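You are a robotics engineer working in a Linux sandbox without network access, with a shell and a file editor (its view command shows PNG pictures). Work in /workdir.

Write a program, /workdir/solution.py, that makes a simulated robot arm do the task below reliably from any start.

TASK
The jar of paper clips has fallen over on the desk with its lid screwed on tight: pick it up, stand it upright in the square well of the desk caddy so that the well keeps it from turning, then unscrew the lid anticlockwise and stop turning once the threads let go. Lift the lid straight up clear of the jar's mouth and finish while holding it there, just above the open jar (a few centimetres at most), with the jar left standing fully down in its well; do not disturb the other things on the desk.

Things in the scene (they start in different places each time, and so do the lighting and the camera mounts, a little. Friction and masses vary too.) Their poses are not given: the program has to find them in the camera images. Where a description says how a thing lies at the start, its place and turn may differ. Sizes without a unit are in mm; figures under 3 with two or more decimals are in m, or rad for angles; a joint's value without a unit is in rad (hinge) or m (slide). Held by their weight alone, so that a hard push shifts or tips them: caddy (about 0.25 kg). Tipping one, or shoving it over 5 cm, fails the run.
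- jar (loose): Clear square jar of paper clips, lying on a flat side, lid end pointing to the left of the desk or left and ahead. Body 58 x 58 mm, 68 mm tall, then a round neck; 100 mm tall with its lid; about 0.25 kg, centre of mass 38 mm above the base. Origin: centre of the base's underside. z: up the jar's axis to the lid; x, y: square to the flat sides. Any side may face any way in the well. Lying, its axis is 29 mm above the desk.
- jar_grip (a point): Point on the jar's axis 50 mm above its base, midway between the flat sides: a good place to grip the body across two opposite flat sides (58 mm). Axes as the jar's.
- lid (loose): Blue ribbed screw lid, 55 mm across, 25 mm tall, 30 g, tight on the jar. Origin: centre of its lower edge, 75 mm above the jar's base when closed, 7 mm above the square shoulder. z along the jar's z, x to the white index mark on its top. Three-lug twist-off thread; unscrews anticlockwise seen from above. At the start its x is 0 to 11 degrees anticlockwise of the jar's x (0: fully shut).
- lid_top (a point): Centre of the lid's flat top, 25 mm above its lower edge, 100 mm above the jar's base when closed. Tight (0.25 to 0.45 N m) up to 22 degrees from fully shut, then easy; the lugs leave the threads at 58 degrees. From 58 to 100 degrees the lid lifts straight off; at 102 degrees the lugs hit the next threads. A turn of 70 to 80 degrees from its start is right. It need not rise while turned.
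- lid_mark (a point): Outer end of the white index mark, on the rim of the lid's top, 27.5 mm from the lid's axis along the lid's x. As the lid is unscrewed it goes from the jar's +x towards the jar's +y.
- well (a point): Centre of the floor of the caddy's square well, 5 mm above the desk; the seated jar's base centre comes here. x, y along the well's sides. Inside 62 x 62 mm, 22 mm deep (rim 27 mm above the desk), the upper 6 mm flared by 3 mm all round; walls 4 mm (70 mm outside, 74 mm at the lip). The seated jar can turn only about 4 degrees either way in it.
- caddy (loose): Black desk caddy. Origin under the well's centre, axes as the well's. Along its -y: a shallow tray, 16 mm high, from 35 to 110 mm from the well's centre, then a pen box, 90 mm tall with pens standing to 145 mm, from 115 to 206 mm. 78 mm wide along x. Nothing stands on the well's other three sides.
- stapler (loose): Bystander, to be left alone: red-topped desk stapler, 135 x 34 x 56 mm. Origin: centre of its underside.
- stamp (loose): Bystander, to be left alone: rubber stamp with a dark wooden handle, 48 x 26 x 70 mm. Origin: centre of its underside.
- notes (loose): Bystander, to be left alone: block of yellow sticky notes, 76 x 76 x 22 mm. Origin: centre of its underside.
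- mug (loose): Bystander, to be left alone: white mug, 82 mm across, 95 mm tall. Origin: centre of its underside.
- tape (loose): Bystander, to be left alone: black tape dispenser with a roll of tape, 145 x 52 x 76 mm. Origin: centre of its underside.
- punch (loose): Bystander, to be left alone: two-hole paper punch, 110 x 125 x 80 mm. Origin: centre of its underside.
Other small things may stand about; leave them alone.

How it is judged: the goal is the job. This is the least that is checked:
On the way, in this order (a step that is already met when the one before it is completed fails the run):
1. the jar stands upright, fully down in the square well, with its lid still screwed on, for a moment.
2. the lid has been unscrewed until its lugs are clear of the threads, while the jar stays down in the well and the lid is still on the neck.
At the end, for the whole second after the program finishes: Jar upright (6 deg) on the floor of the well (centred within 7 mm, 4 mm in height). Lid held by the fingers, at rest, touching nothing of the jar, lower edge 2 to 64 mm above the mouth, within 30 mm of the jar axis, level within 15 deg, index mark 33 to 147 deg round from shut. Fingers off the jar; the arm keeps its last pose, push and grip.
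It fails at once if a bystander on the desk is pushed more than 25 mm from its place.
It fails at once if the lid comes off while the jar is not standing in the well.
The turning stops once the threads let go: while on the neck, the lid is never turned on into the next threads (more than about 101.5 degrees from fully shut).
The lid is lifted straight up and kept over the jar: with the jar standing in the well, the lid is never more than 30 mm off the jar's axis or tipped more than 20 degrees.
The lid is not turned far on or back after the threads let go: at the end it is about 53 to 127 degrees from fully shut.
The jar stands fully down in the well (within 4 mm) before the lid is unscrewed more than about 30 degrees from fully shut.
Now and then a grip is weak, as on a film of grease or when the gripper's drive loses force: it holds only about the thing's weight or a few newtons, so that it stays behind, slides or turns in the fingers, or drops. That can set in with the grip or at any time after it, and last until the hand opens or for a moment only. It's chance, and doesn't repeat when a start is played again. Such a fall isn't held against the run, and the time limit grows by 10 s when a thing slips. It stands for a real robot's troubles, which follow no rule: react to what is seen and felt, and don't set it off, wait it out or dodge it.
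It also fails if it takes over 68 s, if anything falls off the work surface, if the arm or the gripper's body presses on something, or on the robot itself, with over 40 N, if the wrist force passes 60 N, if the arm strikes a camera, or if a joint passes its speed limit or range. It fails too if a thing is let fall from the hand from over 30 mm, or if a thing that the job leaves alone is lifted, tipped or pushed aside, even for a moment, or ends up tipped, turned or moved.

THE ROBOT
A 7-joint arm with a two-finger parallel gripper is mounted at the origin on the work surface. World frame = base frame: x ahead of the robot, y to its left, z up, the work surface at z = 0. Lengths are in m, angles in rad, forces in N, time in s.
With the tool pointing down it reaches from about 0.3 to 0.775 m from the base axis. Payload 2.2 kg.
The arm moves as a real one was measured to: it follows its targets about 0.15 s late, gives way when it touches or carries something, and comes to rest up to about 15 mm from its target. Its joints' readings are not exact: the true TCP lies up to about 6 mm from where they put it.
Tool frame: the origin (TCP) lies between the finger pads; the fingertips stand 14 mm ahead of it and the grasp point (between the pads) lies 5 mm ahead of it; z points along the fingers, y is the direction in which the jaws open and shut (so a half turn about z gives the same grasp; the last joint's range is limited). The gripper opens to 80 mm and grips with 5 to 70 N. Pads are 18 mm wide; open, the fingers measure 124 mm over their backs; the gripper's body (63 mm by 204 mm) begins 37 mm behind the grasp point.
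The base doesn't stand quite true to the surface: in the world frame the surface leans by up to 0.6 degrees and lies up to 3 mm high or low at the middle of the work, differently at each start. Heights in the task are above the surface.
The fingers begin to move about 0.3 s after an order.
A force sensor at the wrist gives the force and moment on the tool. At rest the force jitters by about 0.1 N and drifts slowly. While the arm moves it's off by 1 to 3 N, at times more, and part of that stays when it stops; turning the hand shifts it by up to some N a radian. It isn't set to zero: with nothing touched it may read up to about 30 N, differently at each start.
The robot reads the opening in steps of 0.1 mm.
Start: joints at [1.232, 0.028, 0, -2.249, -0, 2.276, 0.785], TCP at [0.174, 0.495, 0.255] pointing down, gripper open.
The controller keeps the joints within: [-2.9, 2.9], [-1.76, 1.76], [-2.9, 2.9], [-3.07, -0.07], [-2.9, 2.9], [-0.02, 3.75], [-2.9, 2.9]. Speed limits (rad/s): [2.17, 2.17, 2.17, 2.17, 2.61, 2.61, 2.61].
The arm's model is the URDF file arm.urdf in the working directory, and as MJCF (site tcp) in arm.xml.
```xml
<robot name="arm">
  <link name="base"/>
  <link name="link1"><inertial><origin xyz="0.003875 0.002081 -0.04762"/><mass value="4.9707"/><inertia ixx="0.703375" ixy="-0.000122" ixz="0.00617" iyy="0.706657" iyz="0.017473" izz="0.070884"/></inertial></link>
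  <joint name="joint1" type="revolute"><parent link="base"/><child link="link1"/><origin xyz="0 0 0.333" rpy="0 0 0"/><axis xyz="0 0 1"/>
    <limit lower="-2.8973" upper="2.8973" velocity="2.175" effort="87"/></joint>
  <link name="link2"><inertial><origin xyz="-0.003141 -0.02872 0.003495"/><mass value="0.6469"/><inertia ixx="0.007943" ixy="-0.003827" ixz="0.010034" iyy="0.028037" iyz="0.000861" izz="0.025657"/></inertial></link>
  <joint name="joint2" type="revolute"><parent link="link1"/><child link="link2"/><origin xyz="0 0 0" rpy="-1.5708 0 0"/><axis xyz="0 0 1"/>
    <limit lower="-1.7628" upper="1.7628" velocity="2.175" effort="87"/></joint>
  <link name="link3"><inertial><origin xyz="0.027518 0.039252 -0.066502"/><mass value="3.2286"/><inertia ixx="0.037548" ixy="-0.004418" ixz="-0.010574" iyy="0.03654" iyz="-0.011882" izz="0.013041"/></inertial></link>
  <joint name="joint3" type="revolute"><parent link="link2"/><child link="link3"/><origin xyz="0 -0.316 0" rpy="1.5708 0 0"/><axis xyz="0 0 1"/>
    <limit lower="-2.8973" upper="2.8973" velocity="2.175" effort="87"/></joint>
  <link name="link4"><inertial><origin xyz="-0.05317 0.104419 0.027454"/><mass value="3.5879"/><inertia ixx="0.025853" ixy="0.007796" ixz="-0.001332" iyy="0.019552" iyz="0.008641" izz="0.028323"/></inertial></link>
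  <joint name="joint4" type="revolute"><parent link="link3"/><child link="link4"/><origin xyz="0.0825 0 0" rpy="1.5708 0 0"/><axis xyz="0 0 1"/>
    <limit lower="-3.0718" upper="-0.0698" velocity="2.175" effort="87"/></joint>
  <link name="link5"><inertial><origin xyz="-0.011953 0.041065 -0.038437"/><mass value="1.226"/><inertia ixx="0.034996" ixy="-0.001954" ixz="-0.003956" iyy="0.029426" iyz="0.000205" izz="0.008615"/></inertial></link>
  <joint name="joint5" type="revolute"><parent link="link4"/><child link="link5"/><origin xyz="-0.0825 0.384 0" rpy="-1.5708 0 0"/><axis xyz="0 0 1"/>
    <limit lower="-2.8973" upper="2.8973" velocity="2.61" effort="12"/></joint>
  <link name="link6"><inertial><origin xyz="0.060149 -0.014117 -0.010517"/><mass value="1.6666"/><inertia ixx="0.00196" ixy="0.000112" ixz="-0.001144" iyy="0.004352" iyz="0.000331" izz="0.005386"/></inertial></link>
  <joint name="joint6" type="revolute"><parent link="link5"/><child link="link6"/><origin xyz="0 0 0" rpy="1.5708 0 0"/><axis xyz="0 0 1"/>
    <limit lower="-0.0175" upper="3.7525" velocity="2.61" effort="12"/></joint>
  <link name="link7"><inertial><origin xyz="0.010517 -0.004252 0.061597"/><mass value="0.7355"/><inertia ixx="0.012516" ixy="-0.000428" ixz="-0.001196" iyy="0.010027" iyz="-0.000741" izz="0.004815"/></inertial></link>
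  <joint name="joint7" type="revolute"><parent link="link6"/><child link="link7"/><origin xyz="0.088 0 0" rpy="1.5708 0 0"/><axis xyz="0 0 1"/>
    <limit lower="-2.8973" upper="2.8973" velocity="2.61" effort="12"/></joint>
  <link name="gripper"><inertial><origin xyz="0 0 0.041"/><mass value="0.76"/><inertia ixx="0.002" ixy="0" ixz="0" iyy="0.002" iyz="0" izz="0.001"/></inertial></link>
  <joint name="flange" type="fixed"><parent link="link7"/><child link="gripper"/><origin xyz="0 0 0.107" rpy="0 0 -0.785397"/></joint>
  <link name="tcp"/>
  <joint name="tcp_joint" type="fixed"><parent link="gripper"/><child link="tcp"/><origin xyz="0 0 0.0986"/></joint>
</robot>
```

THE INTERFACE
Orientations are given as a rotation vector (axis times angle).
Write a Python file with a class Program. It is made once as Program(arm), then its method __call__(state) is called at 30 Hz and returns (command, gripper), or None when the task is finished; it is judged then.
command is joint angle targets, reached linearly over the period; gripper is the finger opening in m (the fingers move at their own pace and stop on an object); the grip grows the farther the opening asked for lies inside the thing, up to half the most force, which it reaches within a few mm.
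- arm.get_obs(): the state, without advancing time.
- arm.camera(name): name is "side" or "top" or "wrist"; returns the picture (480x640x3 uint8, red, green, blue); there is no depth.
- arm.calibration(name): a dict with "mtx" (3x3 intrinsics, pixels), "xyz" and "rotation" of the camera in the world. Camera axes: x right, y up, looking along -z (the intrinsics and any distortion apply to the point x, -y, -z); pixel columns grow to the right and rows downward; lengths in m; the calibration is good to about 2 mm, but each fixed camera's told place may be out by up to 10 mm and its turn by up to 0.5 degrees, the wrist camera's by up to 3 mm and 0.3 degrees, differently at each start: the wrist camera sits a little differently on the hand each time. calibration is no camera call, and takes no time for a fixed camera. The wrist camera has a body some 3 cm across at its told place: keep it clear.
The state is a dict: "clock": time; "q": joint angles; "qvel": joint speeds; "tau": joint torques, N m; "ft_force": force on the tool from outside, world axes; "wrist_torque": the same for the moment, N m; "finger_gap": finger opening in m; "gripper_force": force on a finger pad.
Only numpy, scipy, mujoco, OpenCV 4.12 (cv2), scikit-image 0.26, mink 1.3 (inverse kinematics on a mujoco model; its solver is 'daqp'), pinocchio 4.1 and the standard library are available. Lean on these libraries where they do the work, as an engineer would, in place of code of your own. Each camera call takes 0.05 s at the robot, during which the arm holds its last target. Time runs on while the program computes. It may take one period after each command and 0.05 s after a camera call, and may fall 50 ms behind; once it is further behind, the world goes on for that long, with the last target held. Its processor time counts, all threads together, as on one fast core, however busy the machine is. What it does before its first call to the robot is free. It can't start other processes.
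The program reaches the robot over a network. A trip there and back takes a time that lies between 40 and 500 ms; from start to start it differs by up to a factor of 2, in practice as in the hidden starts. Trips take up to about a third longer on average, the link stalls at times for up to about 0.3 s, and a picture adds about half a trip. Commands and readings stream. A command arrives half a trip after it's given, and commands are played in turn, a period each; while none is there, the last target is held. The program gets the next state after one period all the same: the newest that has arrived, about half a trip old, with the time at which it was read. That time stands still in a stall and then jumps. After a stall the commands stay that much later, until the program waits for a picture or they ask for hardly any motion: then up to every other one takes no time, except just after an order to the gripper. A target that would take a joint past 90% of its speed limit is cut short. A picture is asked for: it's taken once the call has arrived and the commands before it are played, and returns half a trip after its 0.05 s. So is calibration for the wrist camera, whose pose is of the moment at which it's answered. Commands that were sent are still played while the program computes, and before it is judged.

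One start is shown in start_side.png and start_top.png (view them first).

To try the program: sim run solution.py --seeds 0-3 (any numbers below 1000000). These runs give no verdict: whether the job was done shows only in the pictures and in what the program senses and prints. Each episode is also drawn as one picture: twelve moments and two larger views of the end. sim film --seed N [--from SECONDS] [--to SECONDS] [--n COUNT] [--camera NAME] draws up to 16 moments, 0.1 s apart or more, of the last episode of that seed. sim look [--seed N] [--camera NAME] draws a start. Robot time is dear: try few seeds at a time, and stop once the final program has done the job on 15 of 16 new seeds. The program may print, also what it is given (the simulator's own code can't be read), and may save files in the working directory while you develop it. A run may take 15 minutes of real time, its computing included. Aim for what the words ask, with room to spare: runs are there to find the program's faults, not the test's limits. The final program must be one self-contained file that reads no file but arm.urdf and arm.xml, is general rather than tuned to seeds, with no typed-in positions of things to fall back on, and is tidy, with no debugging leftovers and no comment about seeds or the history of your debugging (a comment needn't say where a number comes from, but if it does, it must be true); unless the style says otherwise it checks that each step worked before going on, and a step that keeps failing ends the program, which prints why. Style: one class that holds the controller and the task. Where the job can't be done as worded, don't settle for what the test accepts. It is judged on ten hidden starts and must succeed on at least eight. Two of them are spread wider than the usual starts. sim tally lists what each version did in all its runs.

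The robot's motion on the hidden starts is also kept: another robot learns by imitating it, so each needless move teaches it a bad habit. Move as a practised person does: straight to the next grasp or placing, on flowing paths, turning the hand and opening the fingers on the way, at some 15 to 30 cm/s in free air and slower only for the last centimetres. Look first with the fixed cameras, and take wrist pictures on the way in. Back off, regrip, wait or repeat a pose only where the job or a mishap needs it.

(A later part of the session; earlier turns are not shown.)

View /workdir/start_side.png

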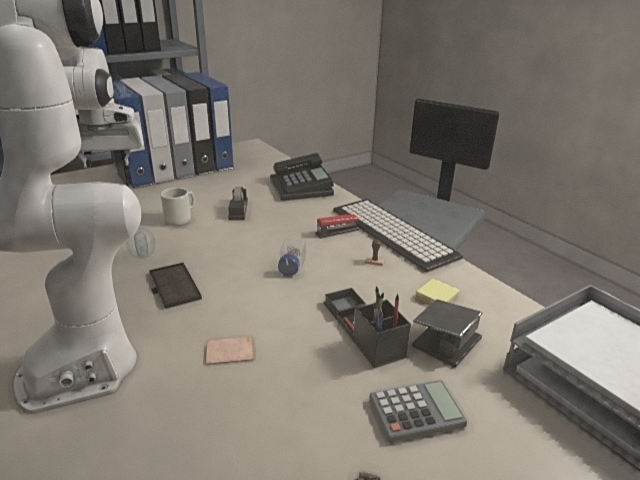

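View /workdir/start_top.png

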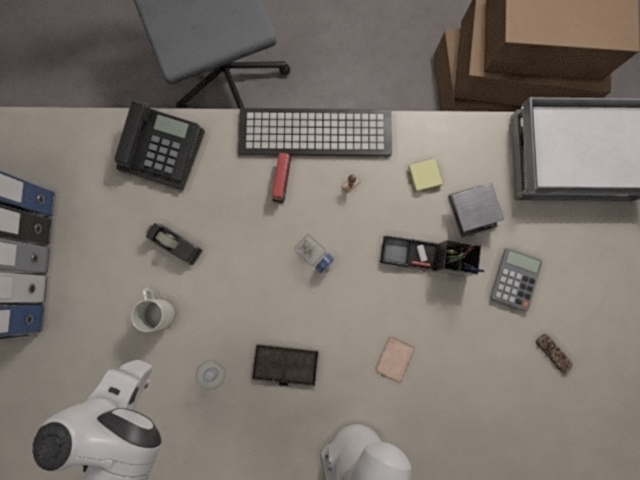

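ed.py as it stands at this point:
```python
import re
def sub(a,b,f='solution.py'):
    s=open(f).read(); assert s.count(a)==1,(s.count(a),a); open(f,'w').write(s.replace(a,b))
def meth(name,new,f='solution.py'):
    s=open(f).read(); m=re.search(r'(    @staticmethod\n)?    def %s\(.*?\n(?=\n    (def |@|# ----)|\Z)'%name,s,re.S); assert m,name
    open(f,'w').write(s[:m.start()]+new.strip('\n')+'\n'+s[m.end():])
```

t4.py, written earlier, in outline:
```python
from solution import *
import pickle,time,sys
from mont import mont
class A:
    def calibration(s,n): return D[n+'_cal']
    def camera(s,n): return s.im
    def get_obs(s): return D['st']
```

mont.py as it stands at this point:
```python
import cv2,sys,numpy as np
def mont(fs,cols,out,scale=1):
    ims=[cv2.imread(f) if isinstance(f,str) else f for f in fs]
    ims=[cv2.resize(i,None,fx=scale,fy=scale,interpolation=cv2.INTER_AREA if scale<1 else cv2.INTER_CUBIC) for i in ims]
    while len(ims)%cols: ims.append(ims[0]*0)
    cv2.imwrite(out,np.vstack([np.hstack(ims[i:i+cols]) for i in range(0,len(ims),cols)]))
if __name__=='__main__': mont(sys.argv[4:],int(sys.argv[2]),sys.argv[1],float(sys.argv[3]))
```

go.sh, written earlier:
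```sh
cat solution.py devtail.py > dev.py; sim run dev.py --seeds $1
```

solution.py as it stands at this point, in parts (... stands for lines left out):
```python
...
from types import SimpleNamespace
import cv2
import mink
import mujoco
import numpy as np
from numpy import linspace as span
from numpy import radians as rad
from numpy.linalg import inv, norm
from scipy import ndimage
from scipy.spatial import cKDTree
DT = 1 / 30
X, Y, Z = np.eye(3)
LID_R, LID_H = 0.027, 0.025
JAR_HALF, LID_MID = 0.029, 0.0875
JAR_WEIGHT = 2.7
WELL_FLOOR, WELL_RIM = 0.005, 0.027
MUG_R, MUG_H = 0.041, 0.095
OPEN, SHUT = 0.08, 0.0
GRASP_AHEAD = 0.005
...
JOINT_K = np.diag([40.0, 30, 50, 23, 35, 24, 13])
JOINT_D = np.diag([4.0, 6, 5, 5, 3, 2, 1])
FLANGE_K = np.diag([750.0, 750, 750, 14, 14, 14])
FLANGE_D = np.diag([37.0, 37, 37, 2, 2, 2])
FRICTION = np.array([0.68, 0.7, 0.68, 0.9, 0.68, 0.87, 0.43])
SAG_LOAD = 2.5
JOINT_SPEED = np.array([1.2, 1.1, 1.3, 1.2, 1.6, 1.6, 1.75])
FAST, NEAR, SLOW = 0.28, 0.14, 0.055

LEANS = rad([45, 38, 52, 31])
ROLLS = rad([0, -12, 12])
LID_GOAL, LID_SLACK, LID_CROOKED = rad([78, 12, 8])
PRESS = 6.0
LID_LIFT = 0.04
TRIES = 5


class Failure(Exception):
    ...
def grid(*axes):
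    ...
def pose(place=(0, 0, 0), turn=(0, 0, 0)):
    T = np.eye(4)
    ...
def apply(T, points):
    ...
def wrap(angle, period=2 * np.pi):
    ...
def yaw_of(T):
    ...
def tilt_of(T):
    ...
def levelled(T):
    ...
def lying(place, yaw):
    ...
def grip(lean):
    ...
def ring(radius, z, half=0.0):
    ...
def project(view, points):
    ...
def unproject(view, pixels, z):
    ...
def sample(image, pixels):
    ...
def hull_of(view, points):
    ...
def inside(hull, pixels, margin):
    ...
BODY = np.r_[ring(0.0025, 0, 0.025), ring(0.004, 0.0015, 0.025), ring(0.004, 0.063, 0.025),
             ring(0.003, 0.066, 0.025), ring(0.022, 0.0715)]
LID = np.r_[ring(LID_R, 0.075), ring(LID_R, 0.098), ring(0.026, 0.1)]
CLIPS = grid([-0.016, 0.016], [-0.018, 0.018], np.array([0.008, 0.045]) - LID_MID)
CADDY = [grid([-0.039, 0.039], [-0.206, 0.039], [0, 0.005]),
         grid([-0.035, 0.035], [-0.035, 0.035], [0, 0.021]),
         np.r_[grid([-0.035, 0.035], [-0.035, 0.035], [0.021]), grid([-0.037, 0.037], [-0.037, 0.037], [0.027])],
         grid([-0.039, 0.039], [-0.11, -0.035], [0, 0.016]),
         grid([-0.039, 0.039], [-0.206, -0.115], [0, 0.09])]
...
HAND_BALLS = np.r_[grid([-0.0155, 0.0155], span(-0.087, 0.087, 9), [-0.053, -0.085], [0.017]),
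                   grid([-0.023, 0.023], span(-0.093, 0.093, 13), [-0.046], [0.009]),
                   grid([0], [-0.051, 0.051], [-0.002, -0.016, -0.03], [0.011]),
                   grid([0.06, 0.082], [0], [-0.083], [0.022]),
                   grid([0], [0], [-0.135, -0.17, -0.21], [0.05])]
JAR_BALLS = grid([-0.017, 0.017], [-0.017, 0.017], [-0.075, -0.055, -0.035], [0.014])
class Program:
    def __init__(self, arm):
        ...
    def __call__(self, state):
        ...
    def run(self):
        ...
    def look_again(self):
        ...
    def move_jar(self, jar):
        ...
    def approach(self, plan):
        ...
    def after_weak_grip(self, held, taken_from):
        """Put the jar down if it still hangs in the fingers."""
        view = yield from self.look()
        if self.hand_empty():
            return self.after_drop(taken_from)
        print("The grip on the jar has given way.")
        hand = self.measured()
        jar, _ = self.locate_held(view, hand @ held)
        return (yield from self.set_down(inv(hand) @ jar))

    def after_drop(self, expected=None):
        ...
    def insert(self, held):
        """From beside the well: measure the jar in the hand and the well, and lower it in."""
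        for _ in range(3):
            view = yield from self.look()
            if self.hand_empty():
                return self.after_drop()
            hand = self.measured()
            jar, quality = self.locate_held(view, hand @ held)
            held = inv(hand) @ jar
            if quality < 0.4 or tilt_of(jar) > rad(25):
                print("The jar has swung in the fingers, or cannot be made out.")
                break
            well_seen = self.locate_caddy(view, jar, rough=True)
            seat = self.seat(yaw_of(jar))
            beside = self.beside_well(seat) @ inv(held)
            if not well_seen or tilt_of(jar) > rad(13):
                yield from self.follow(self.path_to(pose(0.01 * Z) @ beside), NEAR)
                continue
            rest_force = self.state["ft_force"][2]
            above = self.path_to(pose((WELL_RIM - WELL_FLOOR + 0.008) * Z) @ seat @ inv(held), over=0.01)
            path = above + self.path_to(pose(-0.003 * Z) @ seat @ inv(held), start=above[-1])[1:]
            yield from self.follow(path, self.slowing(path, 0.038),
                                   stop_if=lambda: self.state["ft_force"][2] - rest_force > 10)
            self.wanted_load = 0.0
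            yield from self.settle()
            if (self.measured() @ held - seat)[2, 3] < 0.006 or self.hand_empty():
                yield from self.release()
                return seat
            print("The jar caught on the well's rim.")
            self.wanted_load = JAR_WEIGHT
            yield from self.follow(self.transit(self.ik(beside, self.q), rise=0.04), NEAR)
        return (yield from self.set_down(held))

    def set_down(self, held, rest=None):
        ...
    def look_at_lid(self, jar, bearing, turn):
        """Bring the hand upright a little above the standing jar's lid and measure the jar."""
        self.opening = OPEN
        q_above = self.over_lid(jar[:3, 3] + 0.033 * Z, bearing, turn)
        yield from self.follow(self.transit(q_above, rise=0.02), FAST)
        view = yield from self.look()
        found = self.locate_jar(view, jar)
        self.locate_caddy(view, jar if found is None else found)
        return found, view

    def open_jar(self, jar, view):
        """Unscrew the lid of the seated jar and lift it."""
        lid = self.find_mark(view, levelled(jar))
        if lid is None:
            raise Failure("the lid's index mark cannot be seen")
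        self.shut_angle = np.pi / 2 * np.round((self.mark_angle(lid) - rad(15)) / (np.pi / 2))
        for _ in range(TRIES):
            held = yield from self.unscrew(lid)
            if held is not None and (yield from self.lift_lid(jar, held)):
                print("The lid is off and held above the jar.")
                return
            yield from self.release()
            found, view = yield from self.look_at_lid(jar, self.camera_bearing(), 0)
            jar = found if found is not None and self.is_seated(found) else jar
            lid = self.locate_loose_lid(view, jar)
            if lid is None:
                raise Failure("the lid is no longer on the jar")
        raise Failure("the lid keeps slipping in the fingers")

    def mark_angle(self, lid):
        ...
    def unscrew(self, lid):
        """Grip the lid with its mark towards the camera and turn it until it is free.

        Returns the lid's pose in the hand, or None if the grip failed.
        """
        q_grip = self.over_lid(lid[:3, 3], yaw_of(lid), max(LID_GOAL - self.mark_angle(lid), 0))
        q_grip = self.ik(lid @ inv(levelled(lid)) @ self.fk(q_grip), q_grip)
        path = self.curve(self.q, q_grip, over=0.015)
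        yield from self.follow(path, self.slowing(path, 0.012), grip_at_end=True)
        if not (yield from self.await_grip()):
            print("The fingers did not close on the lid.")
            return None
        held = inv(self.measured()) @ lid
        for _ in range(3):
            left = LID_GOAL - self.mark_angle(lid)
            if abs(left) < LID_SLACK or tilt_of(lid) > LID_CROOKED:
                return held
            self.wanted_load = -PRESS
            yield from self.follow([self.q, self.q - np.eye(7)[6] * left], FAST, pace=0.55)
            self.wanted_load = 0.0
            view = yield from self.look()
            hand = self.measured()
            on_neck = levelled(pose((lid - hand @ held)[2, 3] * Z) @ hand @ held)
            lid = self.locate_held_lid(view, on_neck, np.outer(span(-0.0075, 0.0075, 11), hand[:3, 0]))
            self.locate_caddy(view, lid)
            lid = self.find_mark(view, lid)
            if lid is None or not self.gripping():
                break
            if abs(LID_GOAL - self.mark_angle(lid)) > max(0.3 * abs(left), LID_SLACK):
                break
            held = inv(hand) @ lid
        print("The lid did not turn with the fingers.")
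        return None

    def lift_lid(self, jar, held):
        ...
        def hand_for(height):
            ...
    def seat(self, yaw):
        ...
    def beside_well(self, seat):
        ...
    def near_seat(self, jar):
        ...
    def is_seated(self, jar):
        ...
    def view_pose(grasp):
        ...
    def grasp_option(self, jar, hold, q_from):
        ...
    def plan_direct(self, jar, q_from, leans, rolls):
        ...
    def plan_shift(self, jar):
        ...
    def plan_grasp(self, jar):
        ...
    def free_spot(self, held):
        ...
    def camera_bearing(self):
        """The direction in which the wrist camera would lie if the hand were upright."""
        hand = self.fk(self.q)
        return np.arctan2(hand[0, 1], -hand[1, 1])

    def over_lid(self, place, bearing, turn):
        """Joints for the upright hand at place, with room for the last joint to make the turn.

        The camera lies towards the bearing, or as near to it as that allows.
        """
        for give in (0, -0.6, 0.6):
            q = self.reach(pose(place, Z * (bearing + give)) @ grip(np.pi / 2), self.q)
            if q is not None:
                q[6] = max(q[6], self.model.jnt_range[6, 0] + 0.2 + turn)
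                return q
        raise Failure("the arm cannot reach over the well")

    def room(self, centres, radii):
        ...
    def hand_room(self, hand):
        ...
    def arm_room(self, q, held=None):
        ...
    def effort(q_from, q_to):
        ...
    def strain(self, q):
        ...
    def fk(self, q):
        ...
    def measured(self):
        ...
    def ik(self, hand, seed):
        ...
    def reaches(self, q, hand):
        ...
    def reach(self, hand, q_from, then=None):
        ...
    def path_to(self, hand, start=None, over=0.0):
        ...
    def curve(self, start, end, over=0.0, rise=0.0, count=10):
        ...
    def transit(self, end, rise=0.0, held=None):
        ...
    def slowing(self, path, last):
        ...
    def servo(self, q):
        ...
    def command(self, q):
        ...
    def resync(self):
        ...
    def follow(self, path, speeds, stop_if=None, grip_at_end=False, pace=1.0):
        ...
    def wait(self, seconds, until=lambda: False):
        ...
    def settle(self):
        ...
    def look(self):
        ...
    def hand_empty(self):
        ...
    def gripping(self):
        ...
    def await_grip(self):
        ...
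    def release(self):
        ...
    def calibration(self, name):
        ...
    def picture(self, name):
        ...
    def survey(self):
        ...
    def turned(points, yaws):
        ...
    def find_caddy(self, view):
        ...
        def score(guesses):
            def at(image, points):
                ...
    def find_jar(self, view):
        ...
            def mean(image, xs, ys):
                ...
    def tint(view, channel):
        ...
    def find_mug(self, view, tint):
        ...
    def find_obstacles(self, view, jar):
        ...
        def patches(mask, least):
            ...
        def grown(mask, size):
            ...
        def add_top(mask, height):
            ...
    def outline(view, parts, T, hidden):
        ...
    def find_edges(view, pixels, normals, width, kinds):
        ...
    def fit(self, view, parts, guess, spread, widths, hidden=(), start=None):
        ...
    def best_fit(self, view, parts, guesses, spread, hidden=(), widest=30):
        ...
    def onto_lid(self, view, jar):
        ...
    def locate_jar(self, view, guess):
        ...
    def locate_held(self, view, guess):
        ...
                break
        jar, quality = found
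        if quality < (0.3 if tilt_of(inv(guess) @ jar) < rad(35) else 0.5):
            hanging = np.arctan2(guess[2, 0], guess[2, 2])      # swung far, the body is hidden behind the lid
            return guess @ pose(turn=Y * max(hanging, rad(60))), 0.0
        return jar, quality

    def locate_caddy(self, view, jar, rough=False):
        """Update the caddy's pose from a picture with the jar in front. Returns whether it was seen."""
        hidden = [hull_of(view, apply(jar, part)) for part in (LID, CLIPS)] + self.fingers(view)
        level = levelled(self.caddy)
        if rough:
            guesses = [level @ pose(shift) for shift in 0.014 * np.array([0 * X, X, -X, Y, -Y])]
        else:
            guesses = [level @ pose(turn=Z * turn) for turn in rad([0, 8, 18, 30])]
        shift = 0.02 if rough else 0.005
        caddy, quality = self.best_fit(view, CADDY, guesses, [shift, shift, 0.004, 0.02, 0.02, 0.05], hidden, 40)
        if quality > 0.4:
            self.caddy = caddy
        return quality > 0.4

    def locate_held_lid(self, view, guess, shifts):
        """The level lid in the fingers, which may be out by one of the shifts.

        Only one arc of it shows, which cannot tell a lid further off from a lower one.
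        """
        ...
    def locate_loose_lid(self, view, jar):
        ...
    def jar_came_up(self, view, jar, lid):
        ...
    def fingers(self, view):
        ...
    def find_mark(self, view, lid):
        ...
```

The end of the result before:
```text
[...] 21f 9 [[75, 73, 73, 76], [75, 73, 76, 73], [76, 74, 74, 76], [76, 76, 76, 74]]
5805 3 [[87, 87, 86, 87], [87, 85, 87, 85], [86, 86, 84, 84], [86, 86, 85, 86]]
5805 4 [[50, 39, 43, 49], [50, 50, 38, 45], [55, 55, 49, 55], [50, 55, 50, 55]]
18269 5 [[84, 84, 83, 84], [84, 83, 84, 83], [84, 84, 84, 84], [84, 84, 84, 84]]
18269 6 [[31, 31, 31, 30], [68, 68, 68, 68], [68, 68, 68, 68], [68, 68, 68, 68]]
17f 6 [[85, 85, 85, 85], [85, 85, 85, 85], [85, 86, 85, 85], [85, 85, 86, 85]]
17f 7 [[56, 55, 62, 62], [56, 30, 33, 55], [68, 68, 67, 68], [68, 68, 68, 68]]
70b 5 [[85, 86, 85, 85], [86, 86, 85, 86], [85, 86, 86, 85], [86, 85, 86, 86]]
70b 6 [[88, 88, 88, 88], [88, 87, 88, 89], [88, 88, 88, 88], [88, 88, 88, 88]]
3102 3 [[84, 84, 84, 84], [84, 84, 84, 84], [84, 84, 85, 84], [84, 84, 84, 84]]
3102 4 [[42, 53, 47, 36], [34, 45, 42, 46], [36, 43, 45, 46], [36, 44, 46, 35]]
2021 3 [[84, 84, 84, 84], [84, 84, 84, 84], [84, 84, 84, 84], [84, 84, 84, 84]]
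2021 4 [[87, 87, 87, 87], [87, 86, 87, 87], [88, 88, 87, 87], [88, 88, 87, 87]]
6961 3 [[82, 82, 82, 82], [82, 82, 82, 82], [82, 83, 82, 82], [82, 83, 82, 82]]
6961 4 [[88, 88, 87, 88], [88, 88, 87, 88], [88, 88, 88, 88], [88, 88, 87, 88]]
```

```bash
cd /workdir && python - <<'E'
from ed import *
meth('locate_caddy','''
    def locate_caddy(self, view, jar, rough=False):
        """Update the caddy's pose from a picture with the jar in front. Returns whether it was seen."""
        hidden = [hull_of(view, apply(jar, part)) for part in (LID, CLIPS)] + self.fingers(view)
        if rough:       # known from the top camera only
            changes, shift, widest = [pose(0.014 * way) for way in (0 * X, X, -X, Y, -Y)], 0.02, 40
        else:           # known closely, but the lid may have dragged it round
            changes, shift, widest = [pose(turn=Z * turn) for turn in rad([0, -4, 4, 10, 18, 28])], 0.005, 20
        guesses = [levelled(self.caddy) @ change for change in changes]
        caddy, quality = self.best_fit(view, CADDY, guesses, [shift, shift, 0.004, 0.02, 0.02, 0.05], hidden, widest)
        if quality > 0.4:
            self.caddy = caddy
        return quality > 0.4
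''')
sub("""                print("The lid is off and held above the jar.")
                return
""","""                turned = np.degrees(self.mark_angle(self.measured() @ held))
                print(f"The lid is turned {turned:.0f} degrees from shut and held above the open jar.")
                return
""")
E
python - <<'E'
import cv2,numpy as np,sys
sys.path.insert(0,'/workdir')
from t4 import *
P,j=scene(63); v=P.calibration('top'); im=P.arm.im[...,::-1].copy()
for x in np.arange(.2,.81,.1):
    for y in np.arange(-.5,.61,.1):
        p=project(v,np.array([x,y,.03])); cv2.circle(im,tuple(p.astype(int)),2,(0,0,255) if abs(y)>.01 else (0,255,0),-1)
cv2.imwrite('/workdir/m.png',cv2.resize(im,None,fx=2,fy=2))
E
```

View /workdir/m.png

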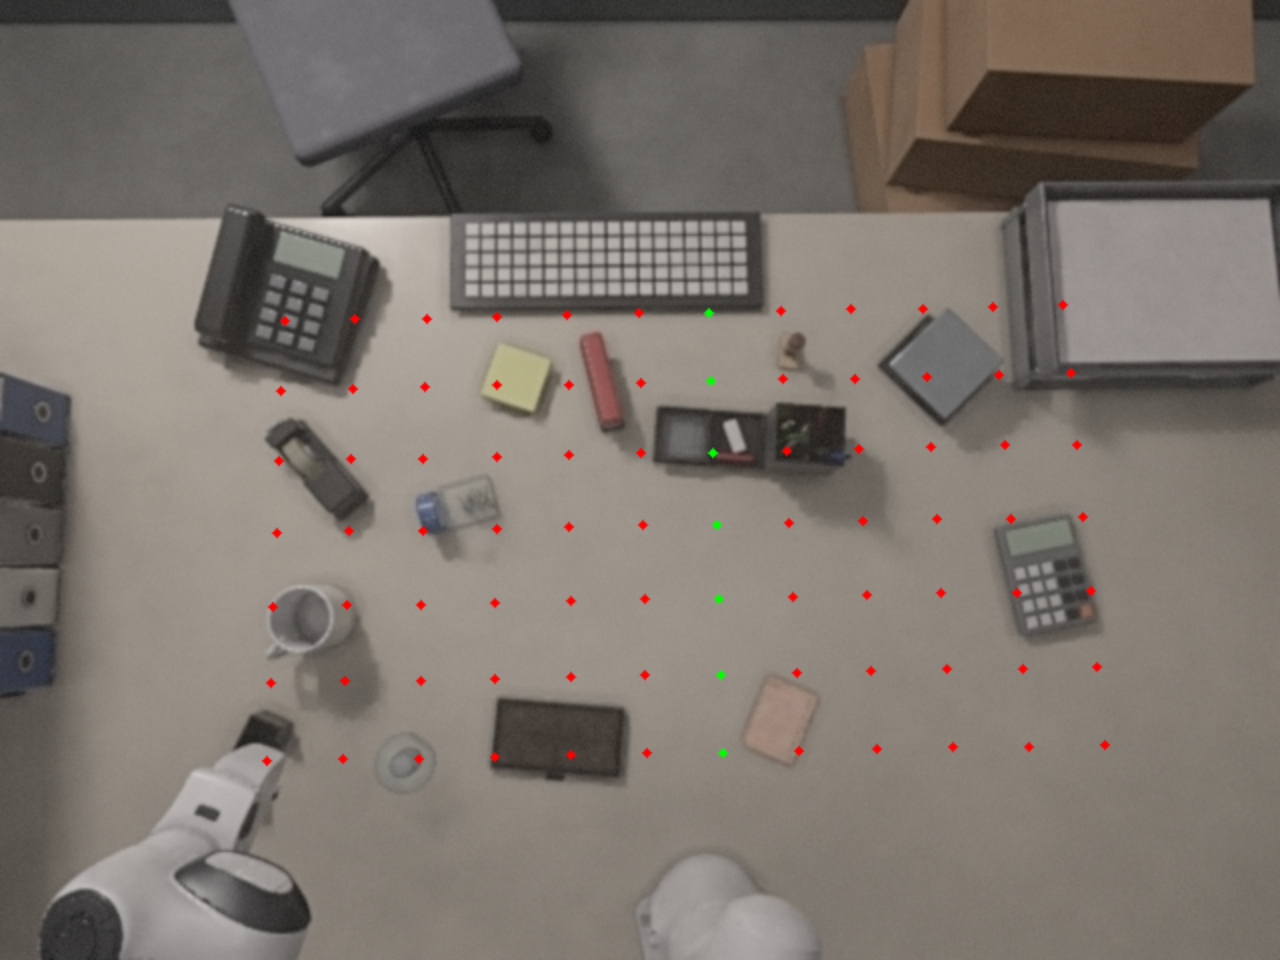

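```bash
cd /workdir && python - <<'E'
import ast,re
s=open('solution.py').read(); t=ast.parse(s)
names=[n.name for n in ast.walk(t) if isinstance(n,(ast.FunctionDef,ast.ClassDef))]+[x.id for n in t.body if isinstance(n,ast.Assign) for x in ast.walk(n.targets[0]) if isinstance(x,ast.Name)]
print([n for n in names if len(re.findall(r'\b'+n+r'\b',s))<2], max(map(len,s.splitlines())), len(s.splitlines()))
E
sim run solution.py --seeds 100-103
```

```text
['Program', '__init__', '__call__'] 120 1151
seed 100: ran (17.44 s, 1.16 s of it while the program computed)
  peaks (forces smoothed over 0.04 s; joint_speed as a share of its limit): {'wrist_N': 6.53, 'joint_speed': 0.68}
  printed:
    The lid is turned 78 degrees from shut and held above the open jar.
seed 101: ran (18.28 s, 1.3 s of it while the program computed)
  peaks (forces smoothed over 0.04 s; joint_speed as a share of its limit): {'wrist_N': 8.69, 'joint_speed': 0.67}
  printed:
    The lid is turned 77 degrees from shut and held above the open jar.
seed 102: ran (17.77 s, 1.12 s of it while the program computed)
  peaks (forces smoothed over 0.04 s; joint_speed as a share of its limit): {'wrist_N': 7.31, 'joint_speed': 0.69}
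  printed:
    The lid is turned 76 degrees from shut and held above the open jar.
seed 103: ran (17.44 s, 1.21 s of it while the program computed)
  peaks (forces smoothed over 0.04 s; joint_speed as a share of its limit): {'wrist_N': 7.12, 'joint_speed': 0.67}
  printed:
    The lid is turned 67 degrees from shut and held above the open jar.
seed 100 drawn, picture: /workdir/pics/film_28_100.png
seed 101 drawn, picture: /workdir/pics/film_28_101.png
seed 102 drawn, picture: /workdir/pics/film_28_102.png
seed 103 drawn, picture: /workdir/pics/film_28_103.png
4 run
```

```bash
cd /workdir && cat > ends.py <<'E'
import sys,glob,cv2,numpy as np
from mont import mont
ims=[]
for s in sys.argv[1:]:
    f=sorted(glob.glob(f'pics/film_*_{s}.png'),key=lambda f:int(f.split('_')[1]))[-1]; im=cv2.imread(f)
    side=cv2.resize(im[450:675,900:1200][50:200,90:290],(600,450),interpolation=cv2.INTER_CUBIC)
    o=np.hstack([im[675:1125,:600],side]); cv2.putText(o,s,(300,30),0,1,(0,0,255),2); ims.append(o)
mont(ims,2,'m.png',.8)
E
python ends.py 100 101 102 103; sim tally | tail -2
```

View /workdir/m.png

```text
version 17, devf.py: 1 runs, on seeds 23; peak wrist force 9 N, highest fall 2 mm, largest shift of a thing to be left alone 0 mm
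version 18, solution.py as it stands: 4 runs, on seeds 100-103; peak wrist force 9 N, highest fall 0 mm, largest shift of a thing to be left alone 0 mm
```

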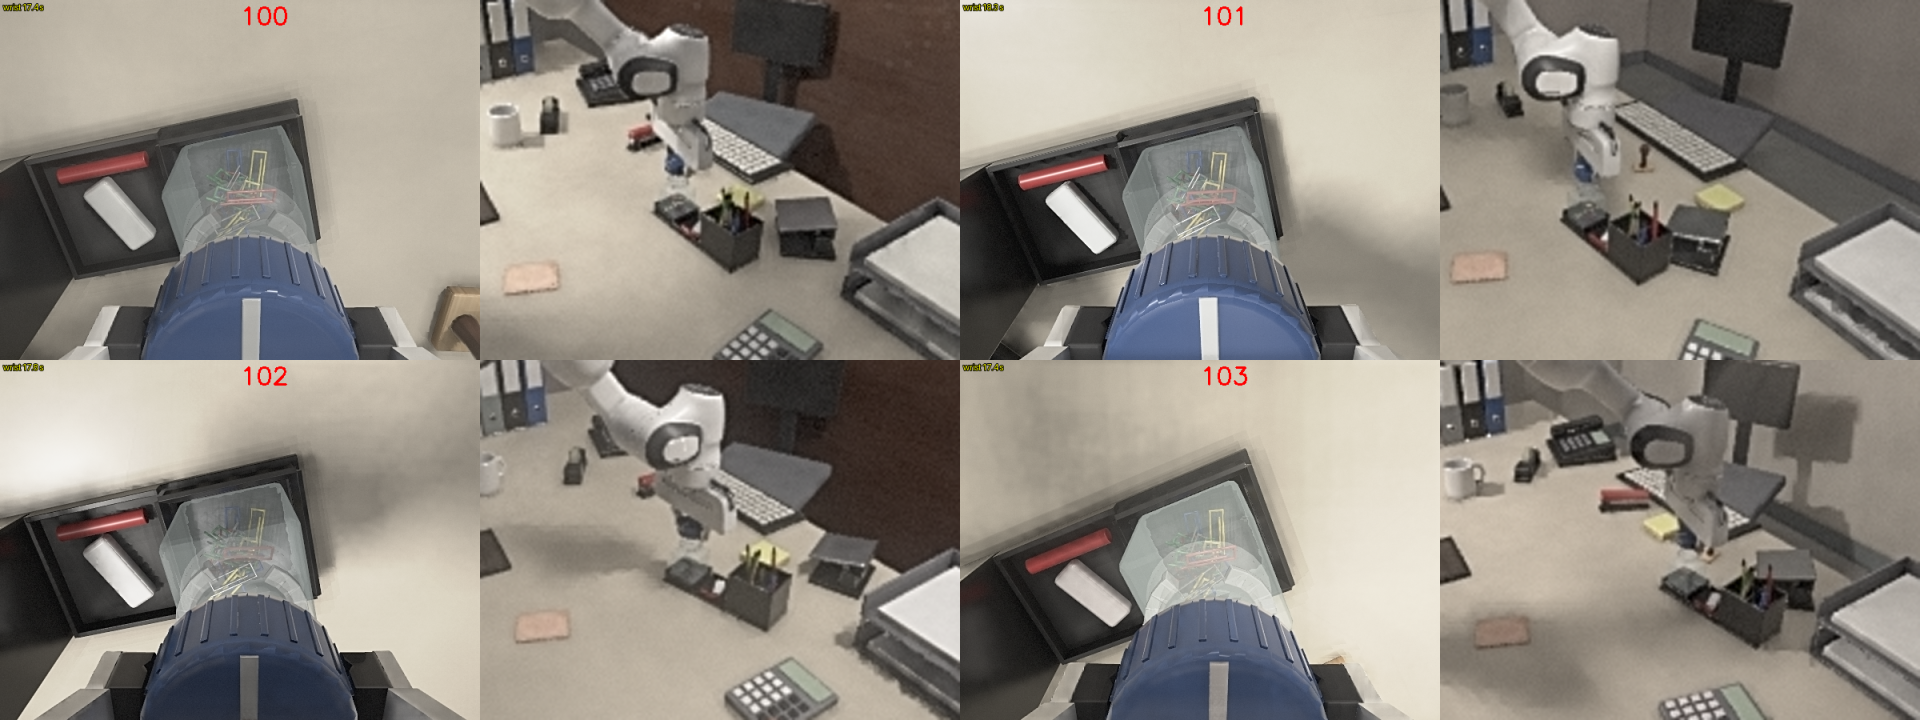

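```bash
cd /workdir && sim film --seed 103 --from 11.4 --to 15.9 --n 16 --camera wrist
```

```text
picture: /workdir/pics/part_4_103.png
```

View /workdir/pics/part_4_103.png

View /workdir/pics/film_28_103.png

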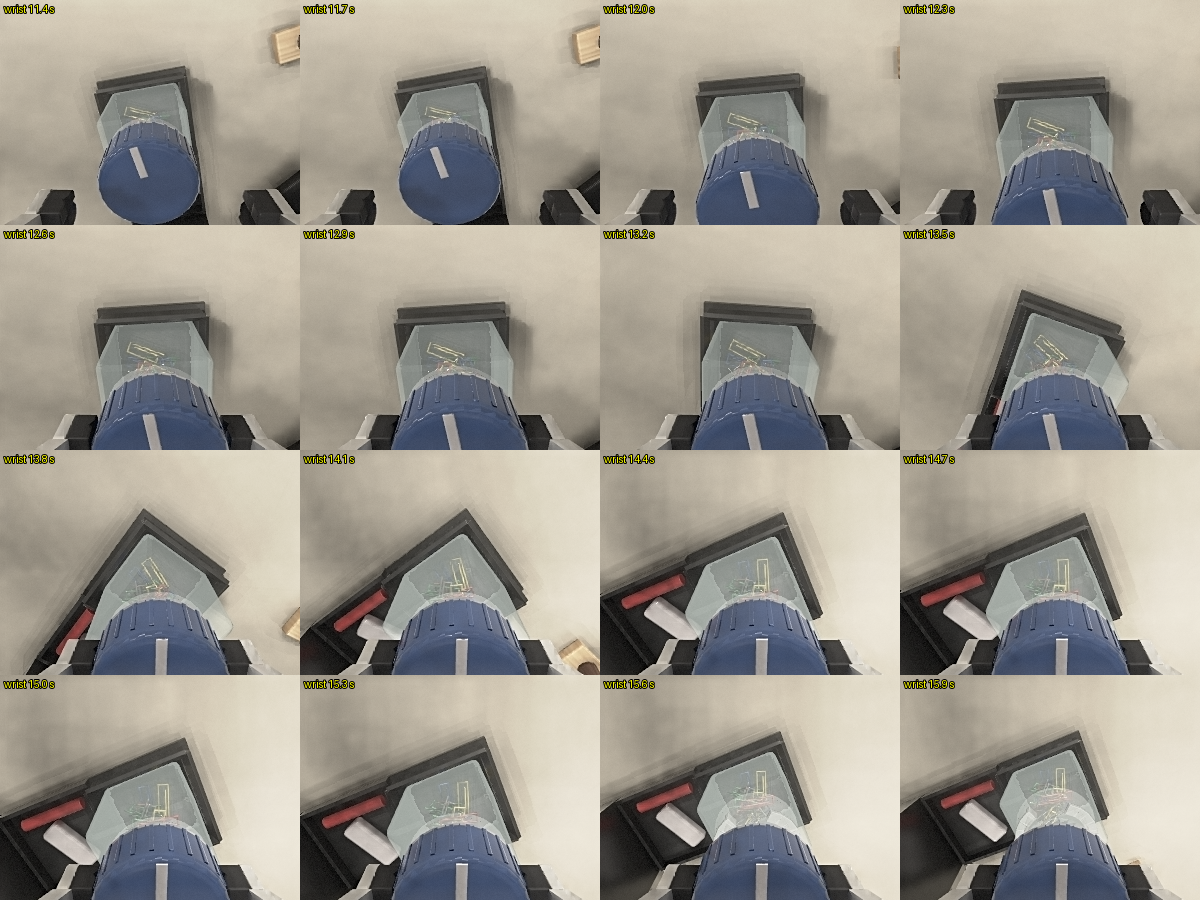

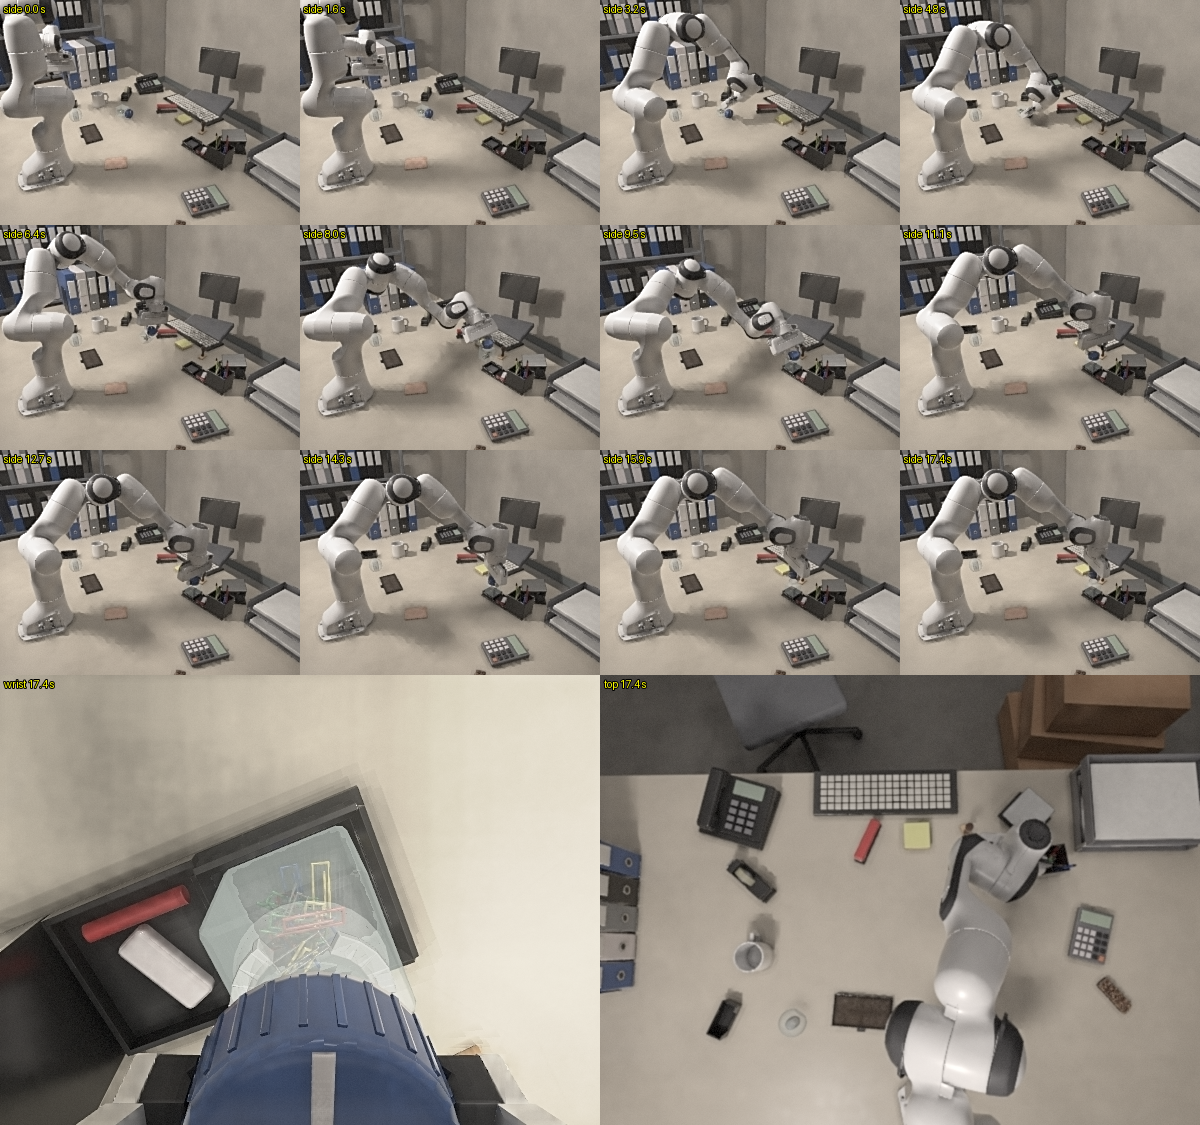

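```bash
cd /workdir && python - <<'E'
from ed import *
sub("rad([78, 12, 8])","rad([80, 9, 8])")
sub("""                q[6] = max(q[6], self.model.jnt_range[6, 0] + 0.2 + turn)
""","""                short = max(self.model.jnt_range[6, 0] + 0.14 + turn - q[6], 0)
                q[6] += LID_FACET * np.ceil(short / LID_FACET)
""")
sub("for give in (0, -0.6, 0.6):","for give in (0, -LID_FACET, LID_FACET):")
sub("""LID_GOAL, LID_SLACK""","""LID_FACET = rad(30)     # the pads sit squarely on the lid at these steps from its mark
LID_GOAL, LID_SLACK""")
sub("""        The camera lies towards the bearing, or as near to it as that allows.""","""        The camera lies towards the bearing, or as few facets of the lid from it as that allows.""")
E
sim run solution.py --seeds 103; sim run solution.py --seeds 200-203
```

```text
seed 103: ran (17.5 s, 1.12 s of it while the program computed)
  peaks (forces smoothed over 0.04 s; joint_speed as a share of its limit): {'wrist_N': 7.76, 'joint_speed': 0.67}
  printed:
    The lid is turned 81 degrees from shut and held above the open jar.
seed 103 drawn, picture: /workdir/pics/film_29_103.png
1 run
seed 200: ran (17.06 s, 1.27 s of it while the program computed)
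  peaks (forces smoothed over 0.04 s; joint_speed as a share of its limit): {'wrist_N': 10.42, 'joint_speed': 0.68}
  printed:
    The lid is turned 78 degrees from shut and held above the open jar.
seed 201: ran (18.16 s, 1.33 s of it while the program computed)
  peaks (forces smoothed over 0.04 s; joint_speed as a share of its limit): {'wrist_N': 5.41, 'joint_speed': 0.68}
  printed:
    The lid is turned 80 degrees from shut and held above the open jar.
seed 202: ran (24.72 s, 1.56 s of it while the program computed)
  peaks (forces smoothed over 0.04 s; joint_speed as a share of its limit): {'wrist_N': 6.11, 'joint_speed': 0.68}
  printed:
    The grip on the lid has given way.
    The lid is turned 79 degrees from shut and held above the open jar.
seed 203: ran (21.16 s, 1.36 s of it while the program computed)
  peaks (forces smoothed over 0.04 s; joint_speed as a share of its limit): {'wrist_N': 4.7, 'joint_speed': 0.68}
  printed:
    The lid did not turn with the fingers.
    The lid is turned 78 degrees from shut and held above the open jar.
seed 200 drawn, picture: /workdir/pics/film_33_200.png
seed 201 drawn, picture: /workdir/pics/film_33_201.png
seed 202 drawn, picture: /workdir/pics/film_33_202.png
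seed 203 drawn, picture: /workdir/pics/film_33_203.png
4 run
```

```bash
cd /workdir && python ends.py 200 201 202 203; sim tally | tail -1; sim film --seed 202 --from 13 --to 23.5 --n 16 --camera wrist;  sim film --seed 203 --from 11.5 --to 20.5 --n 16 --camera wrist
```

View /workdir/m.png

View /workdir/pics/part_5_202.png

View /workdir/pics/part_6_203.png

```text
version 19, solution.py as it stands: 5 runs, on seeds 103,200-203; peak wrist force 10 N, highest fall 0 mm, largest shift of a thing to be left alone 0 mm
picture: /workdir/pics/part_5_202.png
picture: /workdir/pics/part_6_203.png
```

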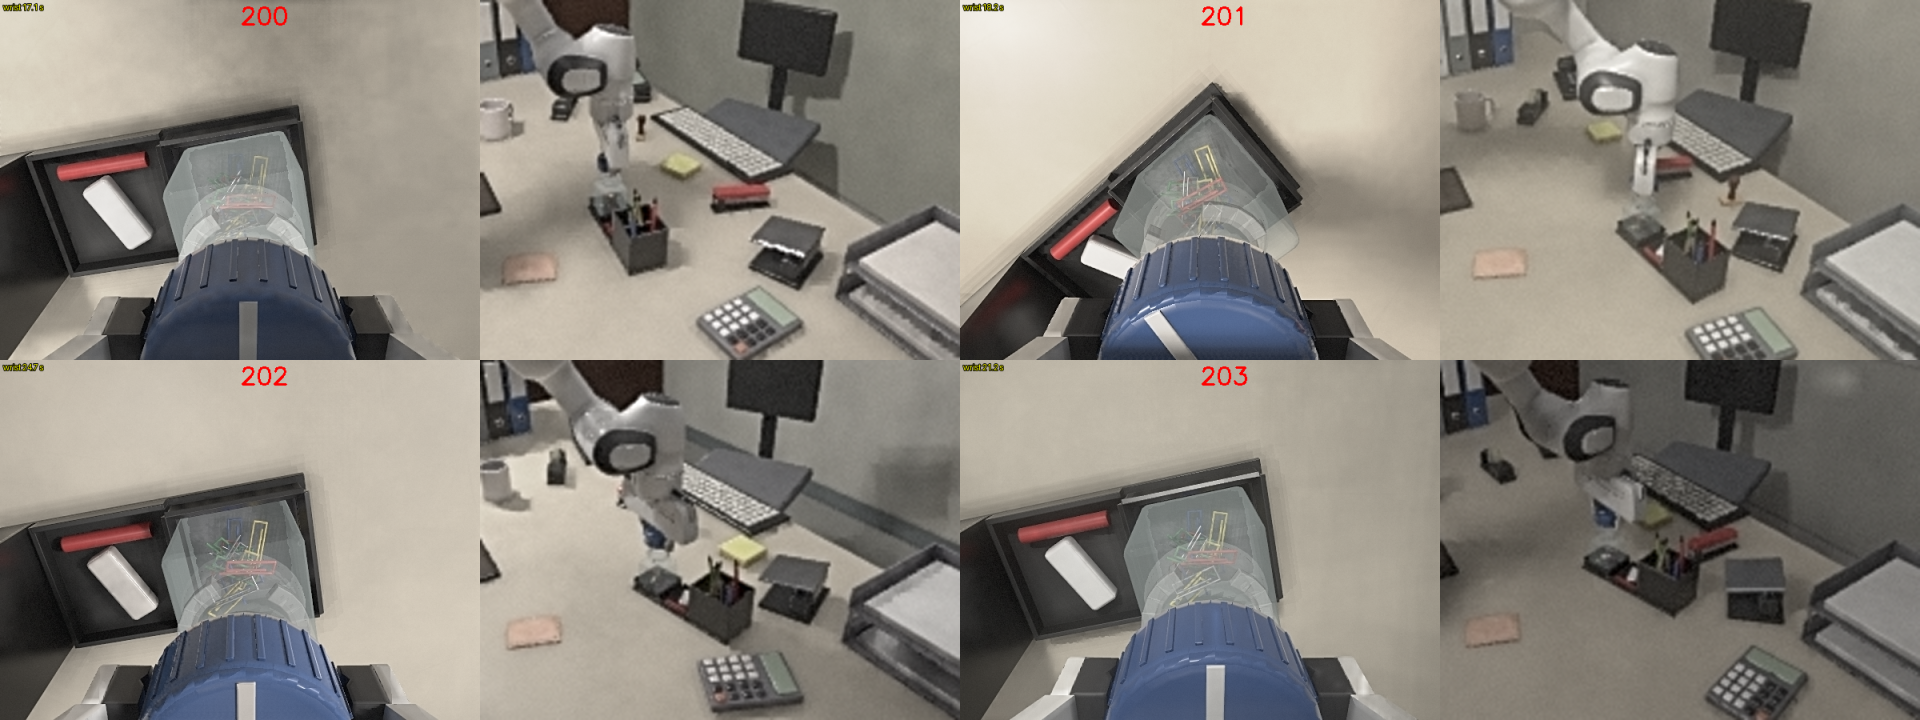

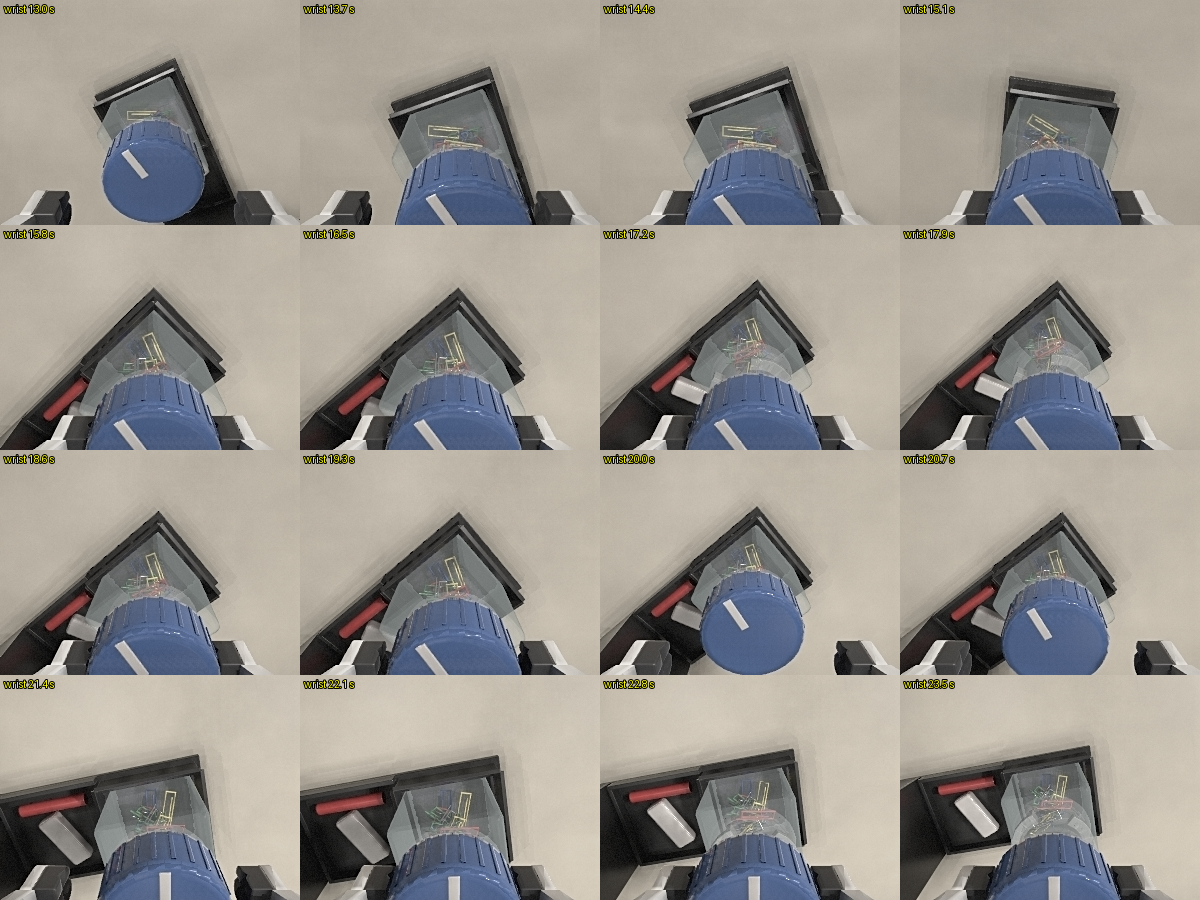

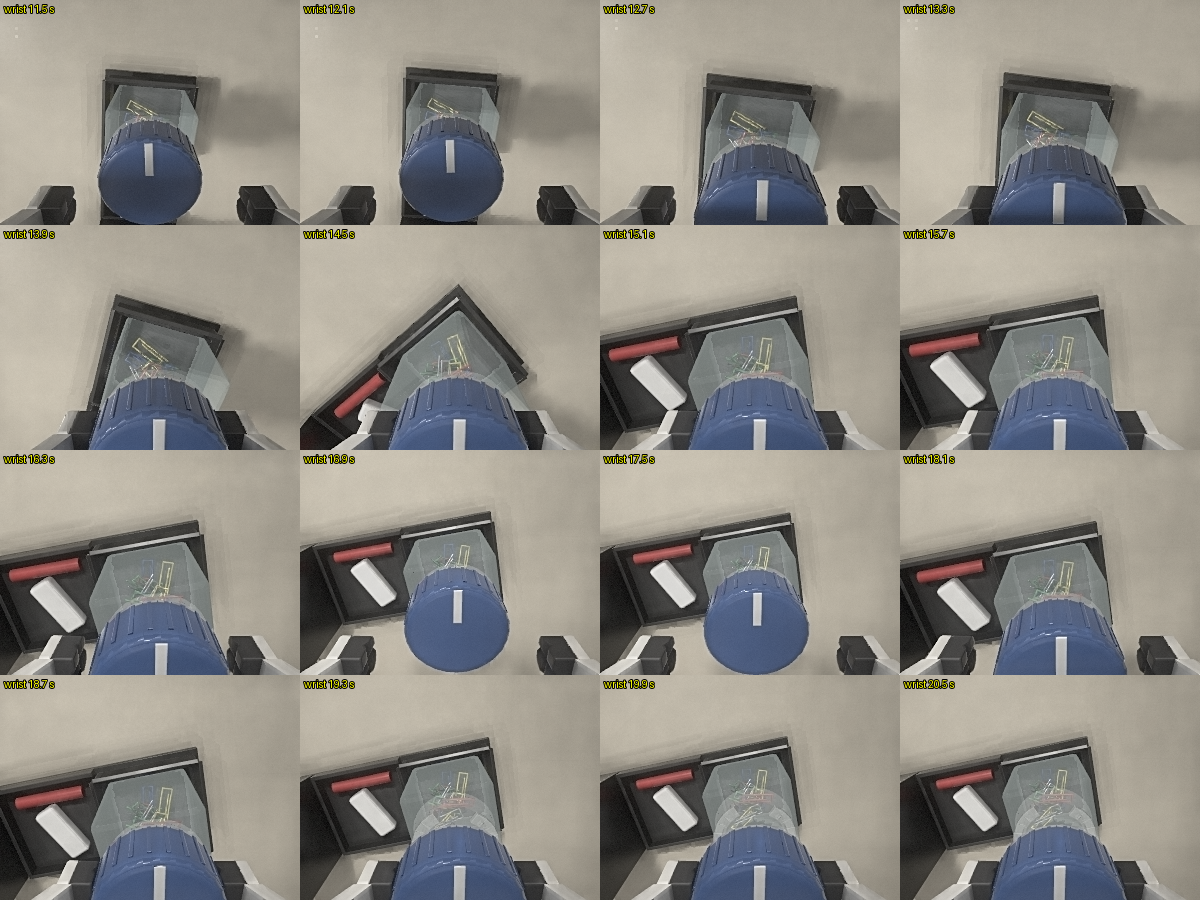

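```bash
cd /workdir && python - <<'E'
from ed import *
sub("""            view = yield from self.look()
            hand = self.measured()
            on_neck""","""            view = yield from self.look()
            if not self.gripping():
                print("The grip on the lid has given way.")
                return None
            hand = self.measured()
            on_neck""")
sub("""            if lid is None or not self.gripping():
                break
            if abs(LID_GOAL""","""            if lid is None or abs(LID_GOAL""")
E
sh go.sh 203
```

```text
seed 203: ran (18.38 s, 1.19 s of it while the program computed)
  peaks (forces smoothed over 0.04 s; joint_speed as a share of its limit): {'wrist_N': 8.07, 'joint_speed': 0.68}
  printed:
    plan [566.8 223.3  29. ] lean 38 roll 0 room 18 
    3.8 pic1 err [ 0.4 -0.2  0.2] v 0.001
         jar   q 0.63 [572.3 207.1  26.3] tilt 89.5 yaw 125.8 inhand [-36.8  -2.   59.5] lean 38.7 skew 3.4
    5.4 grip True 55.3 mm 35 N err [0.5 0.4 0.2]
    7.7 pic2 err [ 1.6 -0.3 -1.6] v 0.005
         jar   q 0.65 [530.6 -21.2 133.9] tilt 1.1 yaw 102.9 inhand [0.8 0.4 0.6] lean 39.1 skew 0.4
         caddy q 0.50 [538.9 -65.6   2.4] tilt 0.6 yaw 13.8 
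    11.6 pic3 err [ 2.2  1.1 -2. ] v 0.005
         jar   q 0.57 [539.2 -64.8  93.6] tilt 1.0 yaw 107.3 inhand [ 1.2 -2.5 32.2] lean 88.8 skew -0.1
         caddy q 0.77 [537.9 -66.8   1.4] tilt 0.5 yaw 14.0 
         mark 97.3
    13.2 grip True 54.8 mm 35 N err [-0.3  0.2 -0. ]
    15.5 pic4 err [ 0.   1.  -0.3] v 0.004
         lid   q 0.51 [538.5 -63.8  93.9] tilt 0.0 yaw -176.3 inhand [ 0.7  0.  -0.6] lean 89.7 skew 0.1
         caddy q 0.84 [537.7 -65.5   2.4] tilt 0.3 yaw 14.4 
         mark 168.5
    16.9 pic5 err [ 0.4  0.1 -2.3] v 0.000
         body  q 0.91 [538.8 -64.7  94.6] tilt 1.5 yaw 104.2 inhand [ 0.9 -1.1 36.1] lean 88.3 skew 1.4
         body  q 0.20 [538.  -63.9 131.4] tilt 1.2 yaw 106.4 inhand [ 1.6 -0.1 -0.7] lean 88.6 skew 1.2
         lid   q 0.58 [538.2 -63.9 133. ] tilt 0.3 yaw -177.2 inhand [ 1.4 -0.2 -2.3] lean 89.7 skew 0.1
    The lid is turned 78 degrees from shut and held above the open jar.
    id 9083
seed 203 drawn, picture: /workdir/pics/film_34_203.png
1 run
```

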